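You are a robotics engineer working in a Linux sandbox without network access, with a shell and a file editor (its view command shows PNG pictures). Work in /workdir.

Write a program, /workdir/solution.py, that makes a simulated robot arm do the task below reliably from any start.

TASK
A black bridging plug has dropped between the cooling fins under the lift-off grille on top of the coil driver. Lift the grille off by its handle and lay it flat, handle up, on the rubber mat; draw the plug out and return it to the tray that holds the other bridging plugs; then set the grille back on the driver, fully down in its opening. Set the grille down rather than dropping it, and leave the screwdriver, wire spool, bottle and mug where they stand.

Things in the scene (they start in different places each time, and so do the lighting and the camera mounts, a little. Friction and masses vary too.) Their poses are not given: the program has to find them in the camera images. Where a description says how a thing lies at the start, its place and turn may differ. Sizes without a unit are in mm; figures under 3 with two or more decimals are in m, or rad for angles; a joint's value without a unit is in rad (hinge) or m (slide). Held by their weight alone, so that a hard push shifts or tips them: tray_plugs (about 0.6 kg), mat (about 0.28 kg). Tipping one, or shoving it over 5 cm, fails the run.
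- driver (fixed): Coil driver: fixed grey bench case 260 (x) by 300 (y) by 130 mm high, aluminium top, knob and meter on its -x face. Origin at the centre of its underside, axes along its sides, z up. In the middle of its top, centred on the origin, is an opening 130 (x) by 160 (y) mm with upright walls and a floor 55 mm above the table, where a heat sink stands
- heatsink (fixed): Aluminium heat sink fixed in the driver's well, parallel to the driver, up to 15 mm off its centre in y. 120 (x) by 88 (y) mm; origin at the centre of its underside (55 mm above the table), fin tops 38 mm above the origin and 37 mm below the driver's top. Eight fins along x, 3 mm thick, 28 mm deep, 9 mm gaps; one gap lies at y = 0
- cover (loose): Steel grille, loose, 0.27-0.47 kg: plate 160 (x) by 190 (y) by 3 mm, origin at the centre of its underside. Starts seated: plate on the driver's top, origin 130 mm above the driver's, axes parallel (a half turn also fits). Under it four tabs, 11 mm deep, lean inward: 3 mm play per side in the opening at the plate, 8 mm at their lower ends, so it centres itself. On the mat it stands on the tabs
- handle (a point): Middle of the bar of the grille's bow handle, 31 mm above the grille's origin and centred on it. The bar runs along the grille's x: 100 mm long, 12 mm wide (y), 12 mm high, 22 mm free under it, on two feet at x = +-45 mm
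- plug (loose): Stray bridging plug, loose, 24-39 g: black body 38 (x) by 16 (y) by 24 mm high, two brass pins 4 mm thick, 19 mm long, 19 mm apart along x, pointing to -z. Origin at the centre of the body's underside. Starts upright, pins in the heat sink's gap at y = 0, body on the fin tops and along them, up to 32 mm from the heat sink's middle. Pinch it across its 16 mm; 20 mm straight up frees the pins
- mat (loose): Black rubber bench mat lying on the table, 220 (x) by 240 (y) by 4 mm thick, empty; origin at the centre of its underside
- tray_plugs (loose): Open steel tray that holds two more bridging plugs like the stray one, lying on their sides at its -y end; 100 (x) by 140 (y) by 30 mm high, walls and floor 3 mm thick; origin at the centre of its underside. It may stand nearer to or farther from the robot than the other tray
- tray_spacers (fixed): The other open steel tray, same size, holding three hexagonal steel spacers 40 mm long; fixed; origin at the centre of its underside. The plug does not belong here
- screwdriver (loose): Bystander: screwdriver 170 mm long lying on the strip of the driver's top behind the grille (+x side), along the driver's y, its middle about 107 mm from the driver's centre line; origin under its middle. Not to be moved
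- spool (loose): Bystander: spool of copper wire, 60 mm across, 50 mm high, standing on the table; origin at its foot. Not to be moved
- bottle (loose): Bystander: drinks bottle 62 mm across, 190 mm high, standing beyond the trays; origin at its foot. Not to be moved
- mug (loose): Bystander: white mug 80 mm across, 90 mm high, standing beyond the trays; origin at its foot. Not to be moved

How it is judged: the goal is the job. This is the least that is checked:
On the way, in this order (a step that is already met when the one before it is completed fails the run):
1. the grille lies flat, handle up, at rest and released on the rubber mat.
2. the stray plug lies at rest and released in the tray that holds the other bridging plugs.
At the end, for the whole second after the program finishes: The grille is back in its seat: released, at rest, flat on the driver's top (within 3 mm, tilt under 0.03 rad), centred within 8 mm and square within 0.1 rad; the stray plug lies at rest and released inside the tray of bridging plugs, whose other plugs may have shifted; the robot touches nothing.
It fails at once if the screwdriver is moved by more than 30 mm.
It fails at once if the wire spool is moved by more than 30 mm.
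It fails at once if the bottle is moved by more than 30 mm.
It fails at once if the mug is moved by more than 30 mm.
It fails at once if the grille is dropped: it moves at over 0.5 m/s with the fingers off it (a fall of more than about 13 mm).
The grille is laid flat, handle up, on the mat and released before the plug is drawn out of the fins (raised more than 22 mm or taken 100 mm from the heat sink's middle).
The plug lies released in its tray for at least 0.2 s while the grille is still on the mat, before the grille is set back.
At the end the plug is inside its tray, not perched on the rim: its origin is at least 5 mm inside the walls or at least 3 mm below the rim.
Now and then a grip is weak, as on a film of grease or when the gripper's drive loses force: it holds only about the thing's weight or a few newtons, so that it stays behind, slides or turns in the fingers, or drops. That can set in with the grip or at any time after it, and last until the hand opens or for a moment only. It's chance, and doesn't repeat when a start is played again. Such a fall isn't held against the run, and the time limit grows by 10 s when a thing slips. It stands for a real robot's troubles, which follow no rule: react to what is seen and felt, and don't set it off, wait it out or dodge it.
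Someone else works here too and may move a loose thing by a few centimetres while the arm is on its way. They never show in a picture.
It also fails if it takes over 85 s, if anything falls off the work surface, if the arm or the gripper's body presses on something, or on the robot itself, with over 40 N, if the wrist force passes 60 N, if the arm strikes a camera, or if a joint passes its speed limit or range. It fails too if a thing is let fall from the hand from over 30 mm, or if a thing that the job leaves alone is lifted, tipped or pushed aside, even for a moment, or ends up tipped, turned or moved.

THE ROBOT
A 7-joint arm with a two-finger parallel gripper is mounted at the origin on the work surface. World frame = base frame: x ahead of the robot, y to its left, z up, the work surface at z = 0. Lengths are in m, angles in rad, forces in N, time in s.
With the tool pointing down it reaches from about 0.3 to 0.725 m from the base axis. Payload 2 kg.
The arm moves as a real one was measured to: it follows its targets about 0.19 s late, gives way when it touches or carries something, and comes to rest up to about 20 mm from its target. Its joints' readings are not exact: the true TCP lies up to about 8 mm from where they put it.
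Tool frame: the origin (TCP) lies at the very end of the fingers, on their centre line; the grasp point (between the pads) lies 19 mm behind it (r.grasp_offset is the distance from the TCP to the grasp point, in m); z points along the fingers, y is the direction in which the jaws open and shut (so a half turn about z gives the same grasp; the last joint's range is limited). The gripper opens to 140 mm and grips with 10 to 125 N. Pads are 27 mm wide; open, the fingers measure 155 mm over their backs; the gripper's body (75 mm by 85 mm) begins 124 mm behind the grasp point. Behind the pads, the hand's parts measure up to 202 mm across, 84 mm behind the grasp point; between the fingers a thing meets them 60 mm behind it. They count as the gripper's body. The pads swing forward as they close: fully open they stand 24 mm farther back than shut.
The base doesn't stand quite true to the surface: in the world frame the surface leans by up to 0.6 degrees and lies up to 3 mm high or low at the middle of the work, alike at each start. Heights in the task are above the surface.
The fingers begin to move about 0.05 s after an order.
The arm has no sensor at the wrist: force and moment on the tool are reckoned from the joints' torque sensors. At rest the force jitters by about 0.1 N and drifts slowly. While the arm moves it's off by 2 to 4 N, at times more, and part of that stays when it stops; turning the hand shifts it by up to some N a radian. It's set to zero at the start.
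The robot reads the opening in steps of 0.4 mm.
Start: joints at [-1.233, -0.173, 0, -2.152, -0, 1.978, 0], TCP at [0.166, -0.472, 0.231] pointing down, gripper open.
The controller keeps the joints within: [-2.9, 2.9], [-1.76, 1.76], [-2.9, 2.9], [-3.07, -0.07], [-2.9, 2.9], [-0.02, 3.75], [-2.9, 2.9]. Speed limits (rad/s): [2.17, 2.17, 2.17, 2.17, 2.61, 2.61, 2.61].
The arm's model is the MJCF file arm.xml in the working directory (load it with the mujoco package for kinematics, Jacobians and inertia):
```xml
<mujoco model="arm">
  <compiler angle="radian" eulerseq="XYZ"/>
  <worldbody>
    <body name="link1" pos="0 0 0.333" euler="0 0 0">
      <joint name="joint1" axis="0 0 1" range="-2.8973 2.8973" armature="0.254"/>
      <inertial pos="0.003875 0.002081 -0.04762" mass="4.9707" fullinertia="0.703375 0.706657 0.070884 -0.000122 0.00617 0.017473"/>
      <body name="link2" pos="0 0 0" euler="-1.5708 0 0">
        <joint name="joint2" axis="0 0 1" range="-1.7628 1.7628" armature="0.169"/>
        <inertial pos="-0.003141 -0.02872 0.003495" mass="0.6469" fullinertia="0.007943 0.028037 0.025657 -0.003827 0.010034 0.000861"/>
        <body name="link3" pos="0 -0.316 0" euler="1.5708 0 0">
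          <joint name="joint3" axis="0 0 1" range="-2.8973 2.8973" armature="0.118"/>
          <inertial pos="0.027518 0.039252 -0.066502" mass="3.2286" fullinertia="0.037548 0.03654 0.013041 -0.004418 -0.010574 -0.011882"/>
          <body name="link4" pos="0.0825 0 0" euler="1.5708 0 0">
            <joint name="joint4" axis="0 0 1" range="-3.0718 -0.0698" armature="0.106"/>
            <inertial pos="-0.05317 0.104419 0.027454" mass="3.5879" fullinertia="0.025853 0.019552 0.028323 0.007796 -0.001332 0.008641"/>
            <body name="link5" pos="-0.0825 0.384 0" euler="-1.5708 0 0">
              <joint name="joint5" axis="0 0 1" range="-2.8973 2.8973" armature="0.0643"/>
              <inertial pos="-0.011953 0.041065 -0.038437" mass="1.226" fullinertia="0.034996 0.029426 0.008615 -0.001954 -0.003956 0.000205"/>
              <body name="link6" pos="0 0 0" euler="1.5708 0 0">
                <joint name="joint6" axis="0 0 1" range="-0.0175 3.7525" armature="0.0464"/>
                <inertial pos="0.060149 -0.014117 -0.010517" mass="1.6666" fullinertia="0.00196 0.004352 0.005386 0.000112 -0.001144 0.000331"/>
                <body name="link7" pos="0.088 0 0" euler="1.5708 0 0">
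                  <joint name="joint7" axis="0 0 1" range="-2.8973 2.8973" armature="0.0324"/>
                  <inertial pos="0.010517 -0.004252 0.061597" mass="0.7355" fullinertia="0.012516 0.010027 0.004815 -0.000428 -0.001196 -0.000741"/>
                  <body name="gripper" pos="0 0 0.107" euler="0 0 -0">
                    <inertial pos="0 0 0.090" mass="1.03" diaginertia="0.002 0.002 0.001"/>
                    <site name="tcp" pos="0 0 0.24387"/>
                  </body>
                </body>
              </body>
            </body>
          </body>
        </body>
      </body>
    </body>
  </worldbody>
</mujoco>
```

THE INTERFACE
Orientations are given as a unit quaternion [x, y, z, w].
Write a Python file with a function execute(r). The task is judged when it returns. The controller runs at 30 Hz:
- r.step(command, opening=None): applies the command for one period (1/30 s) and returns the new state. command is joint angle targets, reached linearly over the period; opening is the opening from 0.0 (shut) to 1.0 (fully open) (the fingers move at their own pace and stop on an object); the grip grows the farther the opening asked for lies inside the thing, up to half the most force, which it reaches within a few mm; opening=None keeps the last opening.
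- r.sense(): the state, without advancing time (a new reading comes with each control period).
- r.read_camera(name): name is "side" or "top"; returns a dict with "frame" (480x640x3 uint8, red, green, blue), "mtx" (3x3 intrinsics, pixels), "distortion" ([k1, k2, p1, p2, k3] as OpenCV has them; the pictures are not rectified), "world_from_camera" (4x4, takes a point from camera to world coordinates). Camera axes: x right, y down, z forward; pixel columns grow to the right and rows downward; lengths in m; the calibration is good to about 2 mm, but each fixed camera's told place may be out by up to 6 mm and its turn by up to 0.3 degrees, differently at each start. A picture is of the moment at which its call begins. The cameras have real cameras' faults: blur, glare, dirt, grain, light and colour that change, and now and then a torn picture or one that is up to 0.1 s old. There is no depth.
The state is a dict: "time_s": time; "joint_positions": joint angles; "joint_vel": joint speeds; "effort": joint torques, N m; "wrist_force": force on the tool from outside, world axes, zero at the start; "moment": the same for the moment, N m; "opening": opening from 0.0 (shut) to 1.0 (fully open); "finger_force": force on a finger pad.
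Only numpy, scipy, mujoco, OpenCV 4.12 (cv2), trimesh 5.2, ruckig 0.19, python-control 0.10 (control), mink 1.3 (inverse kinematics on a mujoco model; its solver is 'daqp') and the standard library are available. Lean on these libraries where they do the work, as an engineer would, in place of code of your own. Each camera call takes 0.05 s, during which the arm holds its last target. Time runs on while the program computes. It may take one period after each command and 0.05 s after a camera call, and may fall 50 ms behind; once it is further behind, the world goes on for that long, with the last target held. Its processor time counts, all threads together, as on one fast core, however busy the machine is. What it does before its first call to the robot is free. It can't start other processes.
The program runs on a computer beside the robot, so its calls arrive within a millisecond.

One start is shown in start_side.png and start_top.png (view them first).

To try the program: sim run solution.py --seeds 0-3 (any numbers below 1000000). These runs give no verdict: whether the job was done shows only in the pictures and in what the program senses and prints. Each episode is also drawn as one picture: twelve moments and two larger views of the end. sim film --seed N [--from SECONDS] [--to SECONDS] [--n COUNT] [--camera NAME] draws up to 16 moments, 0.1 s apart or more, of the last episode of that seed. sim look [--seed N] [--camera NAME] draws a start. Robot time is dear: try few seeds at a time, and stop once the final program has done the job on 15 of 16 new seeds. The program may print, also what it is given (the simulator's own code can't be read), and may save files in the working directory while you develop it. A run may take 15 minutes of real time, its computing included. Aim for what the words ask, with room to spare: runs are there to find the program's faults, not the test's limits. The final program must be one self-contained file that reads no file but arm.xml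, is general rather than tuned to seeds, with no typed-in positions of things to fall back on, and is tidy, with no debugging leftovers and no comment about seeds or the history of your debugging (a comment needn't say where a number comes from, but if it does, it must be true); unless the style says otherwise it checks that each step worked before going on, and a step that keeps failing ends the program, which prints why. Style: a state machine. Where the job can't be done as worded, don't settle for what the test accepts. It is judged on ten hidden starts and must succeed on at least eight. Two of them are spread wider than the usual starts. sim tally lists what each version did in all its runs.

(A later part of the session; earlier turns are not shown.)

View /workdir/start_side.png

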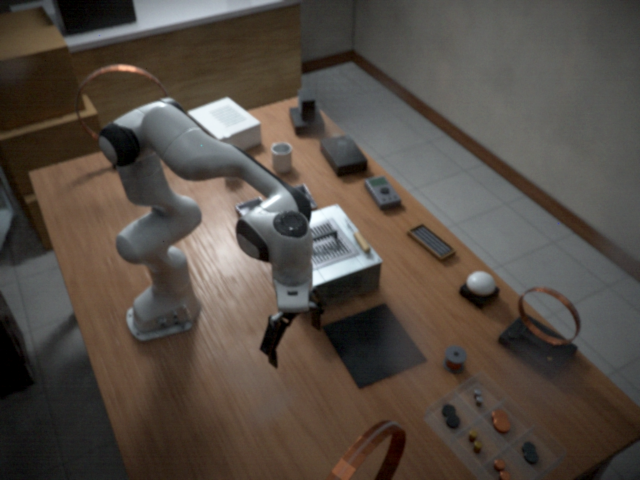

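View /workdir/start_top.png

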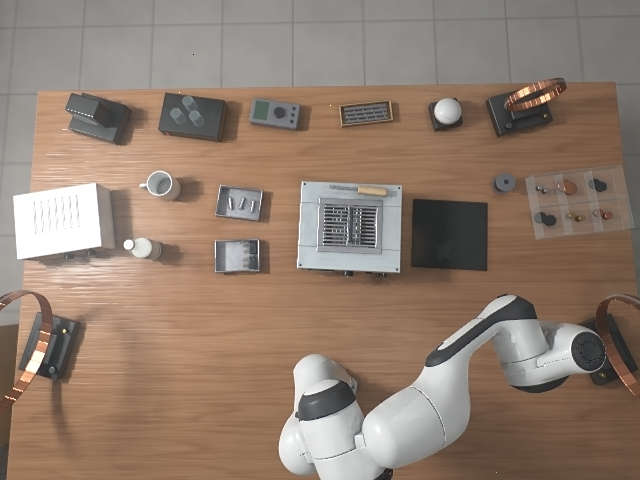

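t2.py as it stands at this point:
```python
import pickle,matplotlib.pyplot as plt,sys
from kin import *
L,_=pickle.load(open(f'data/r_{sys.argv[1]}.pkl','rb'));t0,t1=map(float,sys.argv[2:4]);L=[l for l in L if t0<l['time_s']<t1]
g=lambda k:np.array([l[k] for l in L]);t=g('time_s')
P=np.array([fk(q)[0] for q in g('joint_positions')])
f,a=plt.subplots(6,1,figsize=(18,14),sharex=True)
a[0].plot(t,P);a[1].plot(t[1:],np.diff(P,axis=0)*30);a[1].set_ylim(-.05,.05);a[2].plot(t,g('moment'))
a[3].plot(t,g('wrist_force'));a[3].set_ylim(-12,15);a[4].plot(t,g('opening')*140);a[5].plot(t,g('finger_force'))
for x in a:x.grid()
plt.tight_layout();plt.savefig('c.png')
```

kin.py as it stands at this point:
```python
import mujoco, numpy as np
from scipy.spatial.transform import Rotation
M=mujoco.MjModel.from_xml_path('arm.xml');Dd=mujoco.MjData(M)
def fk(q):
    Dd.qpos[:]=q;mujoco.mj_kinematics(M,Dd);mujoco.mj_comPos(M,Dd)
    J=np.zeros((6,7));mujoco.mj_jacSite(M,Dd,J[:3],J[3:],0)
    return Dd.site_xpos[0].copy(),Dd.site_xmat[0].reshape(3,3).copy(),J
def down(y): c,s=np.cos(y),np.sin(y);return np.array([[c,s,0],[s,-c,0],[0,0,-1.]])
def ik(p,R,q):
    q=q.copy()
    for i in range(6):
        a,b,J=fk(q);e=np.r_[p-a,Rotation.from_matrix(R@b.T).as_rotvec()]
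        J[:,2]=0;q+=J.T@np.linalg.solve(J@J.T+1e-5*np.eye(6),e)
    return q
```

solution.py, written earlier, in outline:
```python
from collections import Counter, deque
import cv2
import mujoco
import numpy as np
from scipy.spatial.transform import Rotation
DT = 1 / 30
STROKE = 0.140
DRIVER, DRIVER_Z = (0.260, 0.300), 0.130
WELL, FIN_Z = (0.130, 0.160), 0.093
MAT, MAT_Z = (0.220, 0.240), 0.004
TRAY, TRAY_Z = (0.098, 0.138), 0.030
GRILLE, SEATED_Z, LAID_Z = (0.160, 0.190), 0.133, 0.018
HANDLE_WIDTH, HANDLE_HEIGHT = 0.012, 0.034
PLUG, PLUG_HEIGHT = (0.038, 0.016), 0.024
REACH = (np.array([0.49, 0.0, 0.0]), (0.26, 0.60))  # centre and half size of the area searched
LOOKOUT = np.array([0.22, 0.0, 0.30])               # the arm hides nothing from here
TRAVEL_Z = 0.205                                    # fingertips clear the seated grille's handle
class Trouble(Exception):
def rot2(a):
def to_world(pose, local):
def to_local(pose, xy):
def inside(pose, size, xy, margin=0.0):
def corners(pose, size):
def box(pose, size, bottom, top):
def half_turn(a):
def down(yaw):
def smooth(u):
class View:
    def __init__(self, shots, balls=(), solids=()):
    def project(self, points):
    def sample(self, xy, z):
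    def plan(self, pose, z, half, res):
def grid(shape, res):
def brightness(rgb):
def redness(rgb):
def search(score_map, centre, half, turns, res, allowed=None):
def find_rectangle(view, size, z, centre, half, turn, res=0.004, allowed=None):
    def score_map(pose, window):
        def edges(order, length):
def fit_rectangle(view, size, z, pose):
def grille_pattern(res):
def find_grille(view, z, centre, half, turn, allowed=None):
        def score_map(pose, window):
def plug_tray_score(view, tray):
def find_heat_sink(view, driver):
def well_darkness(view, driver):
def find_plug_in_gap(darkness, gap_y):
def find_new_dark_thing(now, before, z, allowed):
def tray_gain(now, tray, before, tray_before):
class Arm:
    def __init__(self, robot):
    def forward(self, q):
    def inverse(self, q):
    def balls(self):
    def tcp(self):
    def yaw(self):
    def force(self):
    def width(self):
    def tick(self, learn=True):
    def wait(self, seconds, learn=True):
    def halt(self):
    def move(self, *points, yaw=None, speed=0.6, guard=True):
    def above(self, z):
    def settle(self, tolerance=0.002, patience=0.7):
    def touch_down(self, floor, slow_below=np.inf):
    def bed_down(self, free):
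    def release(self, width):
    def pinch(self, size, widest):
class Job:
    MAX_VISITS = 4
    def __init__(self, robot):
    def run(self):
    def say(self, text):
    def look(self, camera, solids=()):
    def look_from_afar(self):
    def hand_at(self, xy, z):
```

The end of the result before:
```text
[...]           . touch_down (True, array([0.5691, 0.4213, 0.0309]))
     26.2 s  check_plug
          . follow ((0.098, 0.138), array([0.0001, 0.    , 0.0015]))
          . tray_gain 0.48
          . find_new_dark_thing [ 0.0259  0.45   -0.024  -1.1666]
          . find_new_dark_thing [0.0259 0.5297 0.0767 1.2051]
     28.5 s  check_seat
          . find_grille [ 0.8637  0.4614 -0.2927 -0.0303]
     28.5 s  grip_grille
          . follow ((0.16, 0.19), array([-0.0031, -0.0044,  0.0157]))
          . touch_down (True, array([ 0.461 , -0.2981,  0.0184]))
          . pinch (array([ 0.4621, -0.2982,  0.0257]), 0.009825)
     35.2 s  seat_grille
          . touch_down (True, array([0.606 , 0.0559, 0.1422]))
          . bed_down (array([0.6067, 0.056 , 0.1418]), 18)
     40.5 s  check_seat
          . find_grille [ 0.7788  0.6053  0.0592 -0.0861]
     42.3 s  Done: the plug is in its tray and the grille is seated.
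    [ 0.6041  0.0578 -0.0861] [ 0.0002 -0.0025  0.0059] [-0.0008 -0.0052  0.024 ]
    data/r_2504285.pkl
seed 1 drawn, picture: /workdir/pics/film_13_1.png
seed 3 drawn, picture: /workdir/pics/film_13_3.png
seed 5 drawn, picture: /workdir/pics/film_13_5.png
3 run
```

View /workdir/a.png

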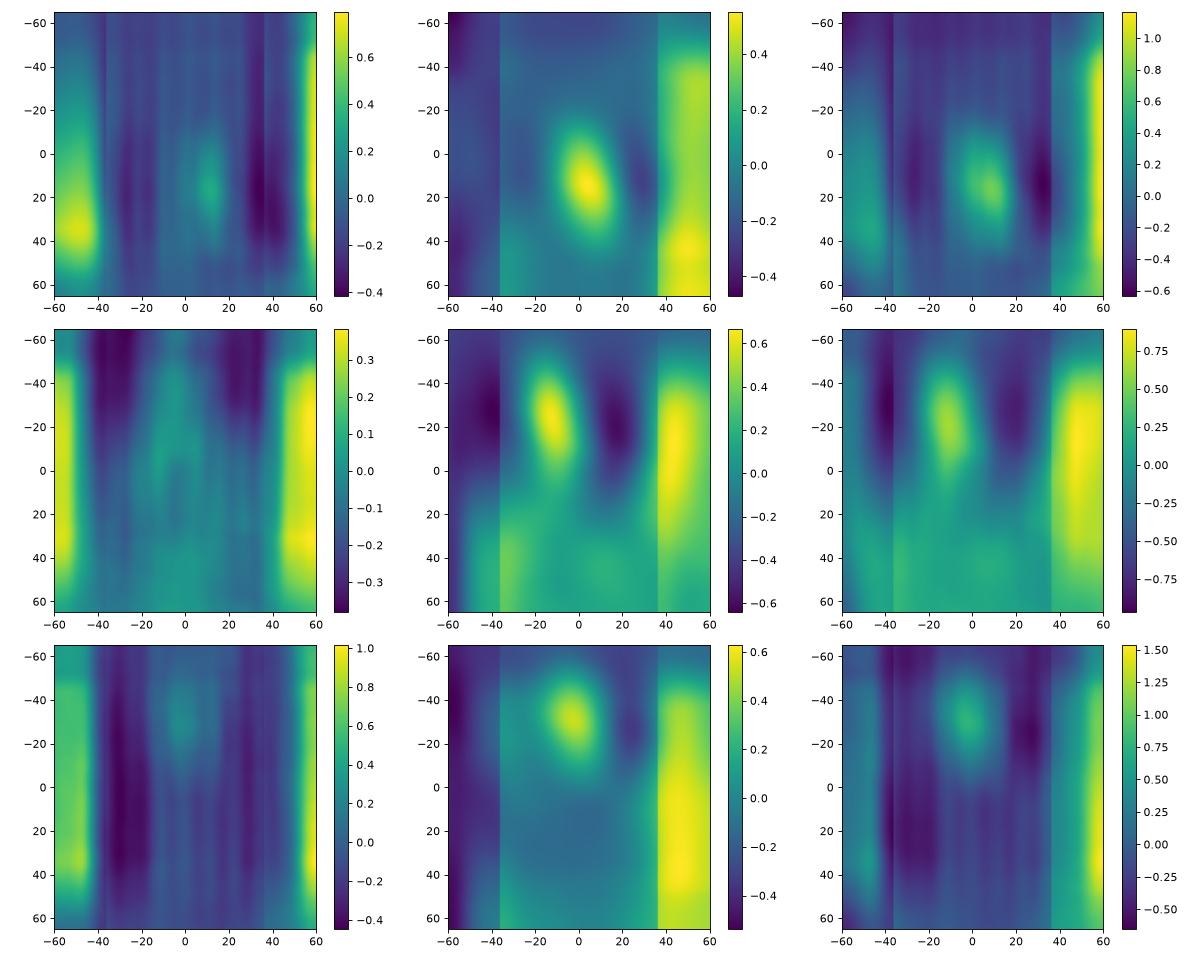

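```bash
cd /workdir; cat > lg.py <<'E'
import solution as S,numpy as np,pickle,cv2
np.set_printoptions(precision=4,suppress=True,linewidth=170)
class R:
    def __init__(s,st):s.st=st
    def sense(s):return s.st
def load(n):
    L,I=pickle.load(open(f'data/r_{n}.pkl','rb'));out=[]
    for k in range(0,len(I)-2,3):
        a=S.Arm(R(I[k][1]));v=S.View([i[2] for i in I[k:k+3]],a.balls());v.name=I[k][0];v.tcp=a.tcp;v.t=I[k][1]['time_s'];out.append(v)
    return L,out
def show(v,p,z,h,res,mask=True):
    rgb,seen=v.plan(np.array(p),z,(h,h),res);rgb=rgb.copy()
    if mask:rgb[cv2.morphologyEx(seen.astype('u1'),cv2.MORPH_GRADIENT,np.ones((2,2)))>0]=(0,255,0)
    return rgb[::-1,::-1,::-1].astype('u1')
E
cat > t8.py <<'E'
from lg import *
rows=[]
for n,t,m,d in ((2386047,(.557,.414,0),(.396,-.307,0),(.6,.163,.18)),(2639228,(.455,.308,0),(.465,-.287,0),(.62,.012,.03)),(2504285,(.568,.426,0),(.464,-.297,0),(.604,.058,-.09))):
    L,V=load(n);print([(i,v.name,round(v.t,1)) for i,v in enumerate(V)])
    rows.append(np.hstack([show(V[6],t,.03,.12,.0006),show(V[7],t,.03,.12,.0006),show(V[3],m,.004,.2,.001),show(V[10],m,.018,.2,.001),show(V[4],(.45,0,0),.03,.6,.003)]))
cv2.imwrite('a.png',np.vstack(rows))
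E
python t8.py; python t2.py 2504285 7 21
```

View /workdir/a.png

View /workdir/c.png

```text
[(0, 'top', 0.0), (1, 'top', 3.6), (2, 'side', 3.6), (3, 'side', 11.2), (4, 'top', 15.4), (5, 'side', 15.4), (6, 'top', 22.4), (7, 'top', 28.6), (8, 'side', 28.6), (9, 'top', 28.6), (10, 'side', 28.6), (11, 'side', 31.0), (12, 'top', 41.7)]
[(0, 'top', 0.0), (1, 'top', 3.3), (2, 'side', 3.3), (3, 'side', 9.8), (4, 'top', 14.1), (5, 'side', 14.1), (6, 'top', 21.8), (7, 'top', 27.0), (8, 'side', 27.0), (9, 'top', 27.0), (10, 'side', 27.0), (11, 'side', 29.4), (12, 'top', 40.3)]
[(0, 'top', 0.0), (1, 'top', 3.3), (2, 'side', 3.3), (3, 'side', 10.4), (4, 'top', 15.6), (5, 'side', 15.6), (6, 'top', 22.8), (7, 'top', 28.5), (8, 'side', 28.5), (9, 'top', 28.5), (10, 'side', 28.5), (11, 'side', 31.4), (12, 'top', 42.3)]
```

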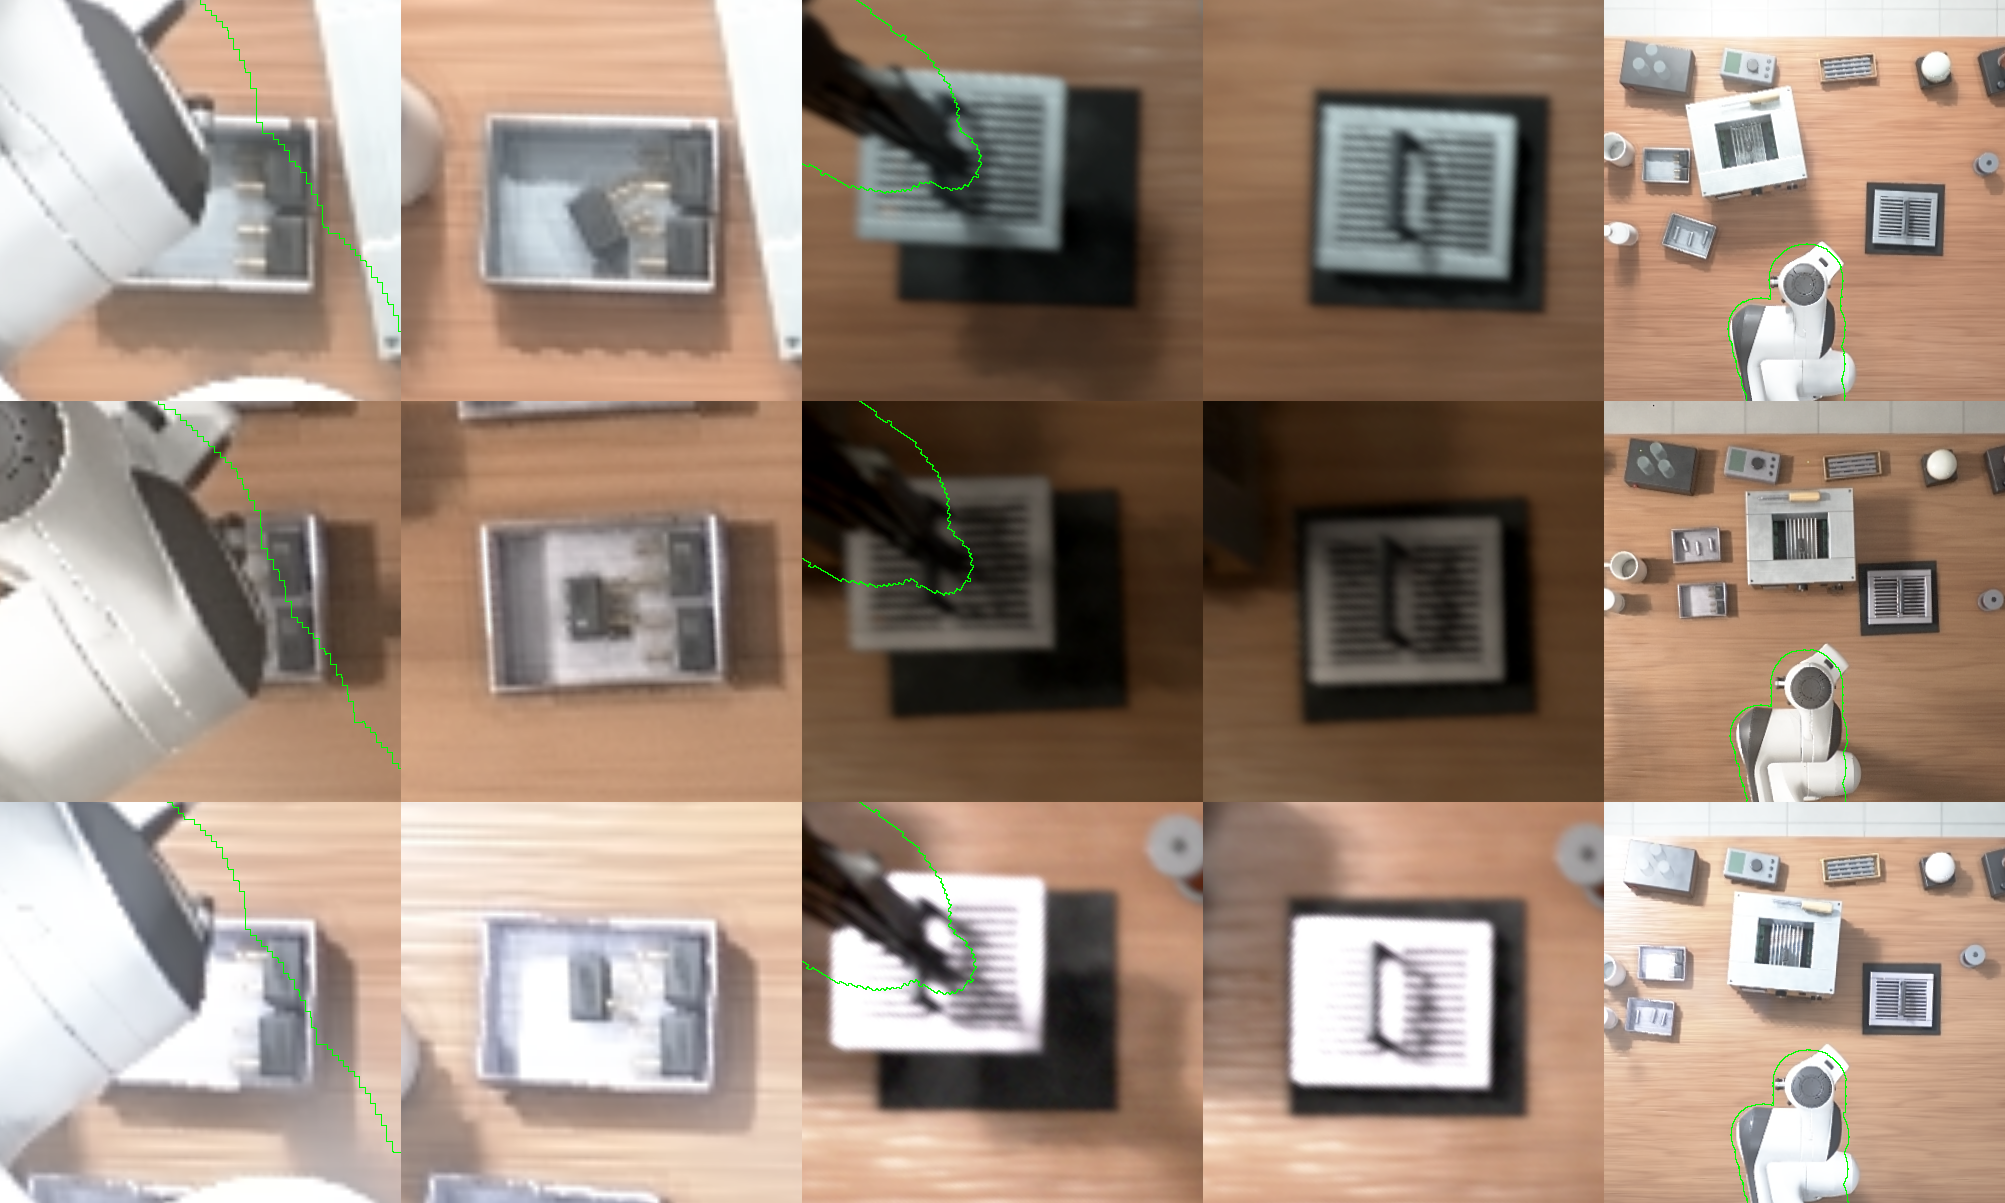

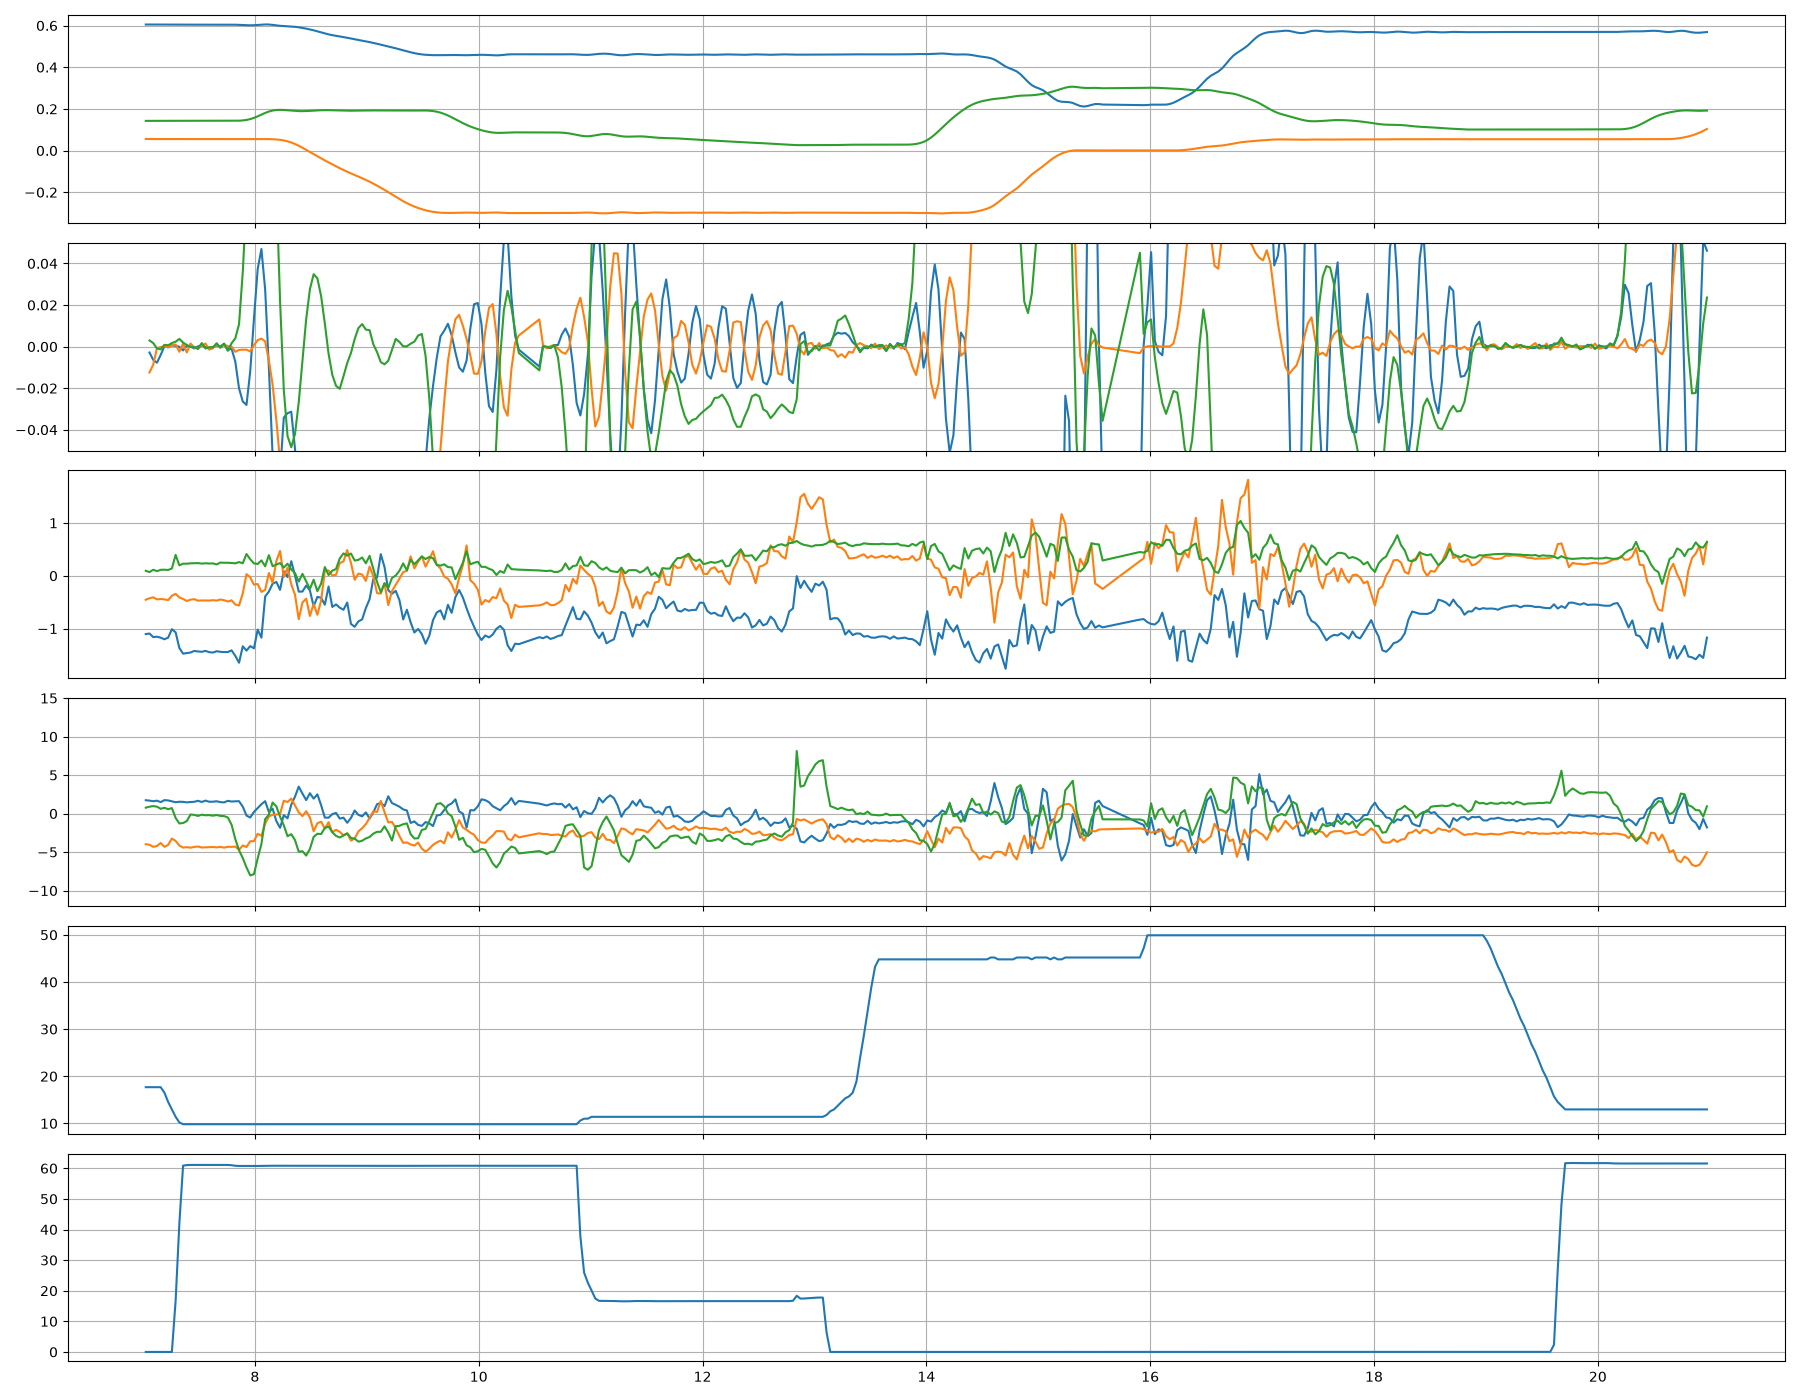

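```bash
cd /workdir; cat > fit3.py <<'E'
import pickle,sys,copy
from kin import *
from scipy.optimize import least_squares
np.set_printoptions(precision=3,suppress=True,linewidth=150)
MM=mujoco.MjModel.from_xml_path('arm.xml')
class Sim:
    def __init__(s,x,q0,c0=None,v0=0):
        s.m=copy.copy(MM);s.m.opt.gravity[:]=0;s.m.opt.timestep=1/240;s.m.opt.integrator=3
        s.m.dof_solimp[:,:2]=.99;s.m.dof_solref[:,0]=.009
        s.d=mujoco.MjData(s.m);s.d.qpos[:]=q0;s.c=np.array(q0 if c0 is None else c0);s.cf=s.c.copy();x=np.exp(x);s.H=[s.c]*3
        s.Kq=np.diag(x[:7]);s.m.dof_damping[:]=x[7:14];s.m.dof_frictionloss[:]=x[14:21]
        s.Kx=np.repeat(x[21:23],3);s.Dx=np.repeat(x[23:25],3);s.J=np.zeros((6,7));s.al=1-np.exp(-1/240/x[25])
        t=np.clip(2+(np.arange(8)+1)/8-x[26]*30,0,3);s.W=np.clip(1-abs(t[:,None]-np.arange(4)),0,1)
        mujoco.mj_forward(s.m,s.d)
    def step(s,c):
        m,d,J=s.m,s.d,s.J
        mujoco.mj_jacBody(m,d,J[:3],J[3:],8)
        K=s.Kq+J.T@(s.Kx[:,None]*J);D=J.T@(s.Dx[:,None]*J);s.H=s.H[-3:]+[c.copy()];C=s.W@np.array(s.H)
        for i in range(8):
            s.cf+=s.al*(C[i]-s.cf)
            d.qfrc_applied[:]=K@(s.cf-d.qpos)-D@d.qvel
            mujoco.mj_step(m,d)
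        return d.qpos.copy()
if __name__=='__main__':
    n=sys.argv[1];L,_=pickle.load(open(f'data/r_{n}.pkl','rb'));segs=[]
    for a,b in eval(sys.argv[2]):
        S=[l for l in L if a<l['time_s']<b];k=[i for i in range(1,len(S)) if S[i]['time_s']-S[i-1]['time_s']>.05]
        S=S[:k[0]] if k else S
        segs.append((S[0],[l['cmd'] for l in S[1:]],np.array([l['joint_positions'] for l in S[1:]])))
    print([len(s[1]) for s in segs])
    x0=np.r_[np.log([32,26,41,16,50,20,5.6,4.3,5.7,3,3.7,3,1.7,.67,.69,.68,.73,.57,.6,.56,.22,354,11,30,1.4]),np.log([.04,.03])]
    def res(x):
        o=[]
        for l,C,Q in segs:
            s=Sim(x,l['joint_positions'],l['cmd']);e=np.array([s.step(c) for c in C])-Q
            o.append(np.c_[e[1:],6*np.diff(e,axis=0)].ravel())
        return np.r_[np.concatenate(o),.005*(x-x0)]
    o=least_squares(res,x0,jac=lambda x:(lambda r:np.array([(res(x+.02*e)-r)/.02 for e in np.eye(27)]).T)(res(x)),max_nfev=30)
    print(np.exp(o.x),1e3*o.fun[:-27].reshape(-1,14).std(0));np.save(f'data/y{n}.npy',o.x)
E
export OMP_NUM_THREADS=1; time (python fit3.py 2504285 "((.5,3.3),(13.6,15.6),(15.7,19.5),(20.1,22.8),(26.2,28.5),(28.6,31.4))" & python fit3.py 2639228 "((.5,3.3),(12.1,14.1),(14.2,18.5),(19.1,21.8),(25,27),(27.1,29.4))"; wait)
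```

```text
[69, 59, 107, 80, 67, 69]
[ 44.33   37.929  54.74   11.891  27.311  30.99    7.896   6.417   8.007   5.384   5.4     0.544   3.308   1.011   0.795   0.433   0.74    0.008
   0.701   0.783   0.229 312.646  11.017  27.333   1.487   0.002   0.069] [ 1.571  8.234  1.034 20.533  0.761  4.499  1.088  1.355  8.235  1.001 19.049  0.719  6.94   1.075]
[67, 59, 122, 79, 59, 52]
[ 42.045  30.678  49.143  26.194  34.437  23.975   8.17    6.026   7.702   6.837   5.502   5.519   2.464   1.019   0.758   0.646   0.779   0.738
   0.692   0.659   0.286 373.213  13.46   33.665   1.768   0.002   0.069] [0.704 6.749 0.564 4.076 0.488 3.178 0.86  0.673 8.358 0.67  3.552 0.39  4.273 0.856]

real	0m23.730s
user	0m45.617s
sys	0m0.176s
```

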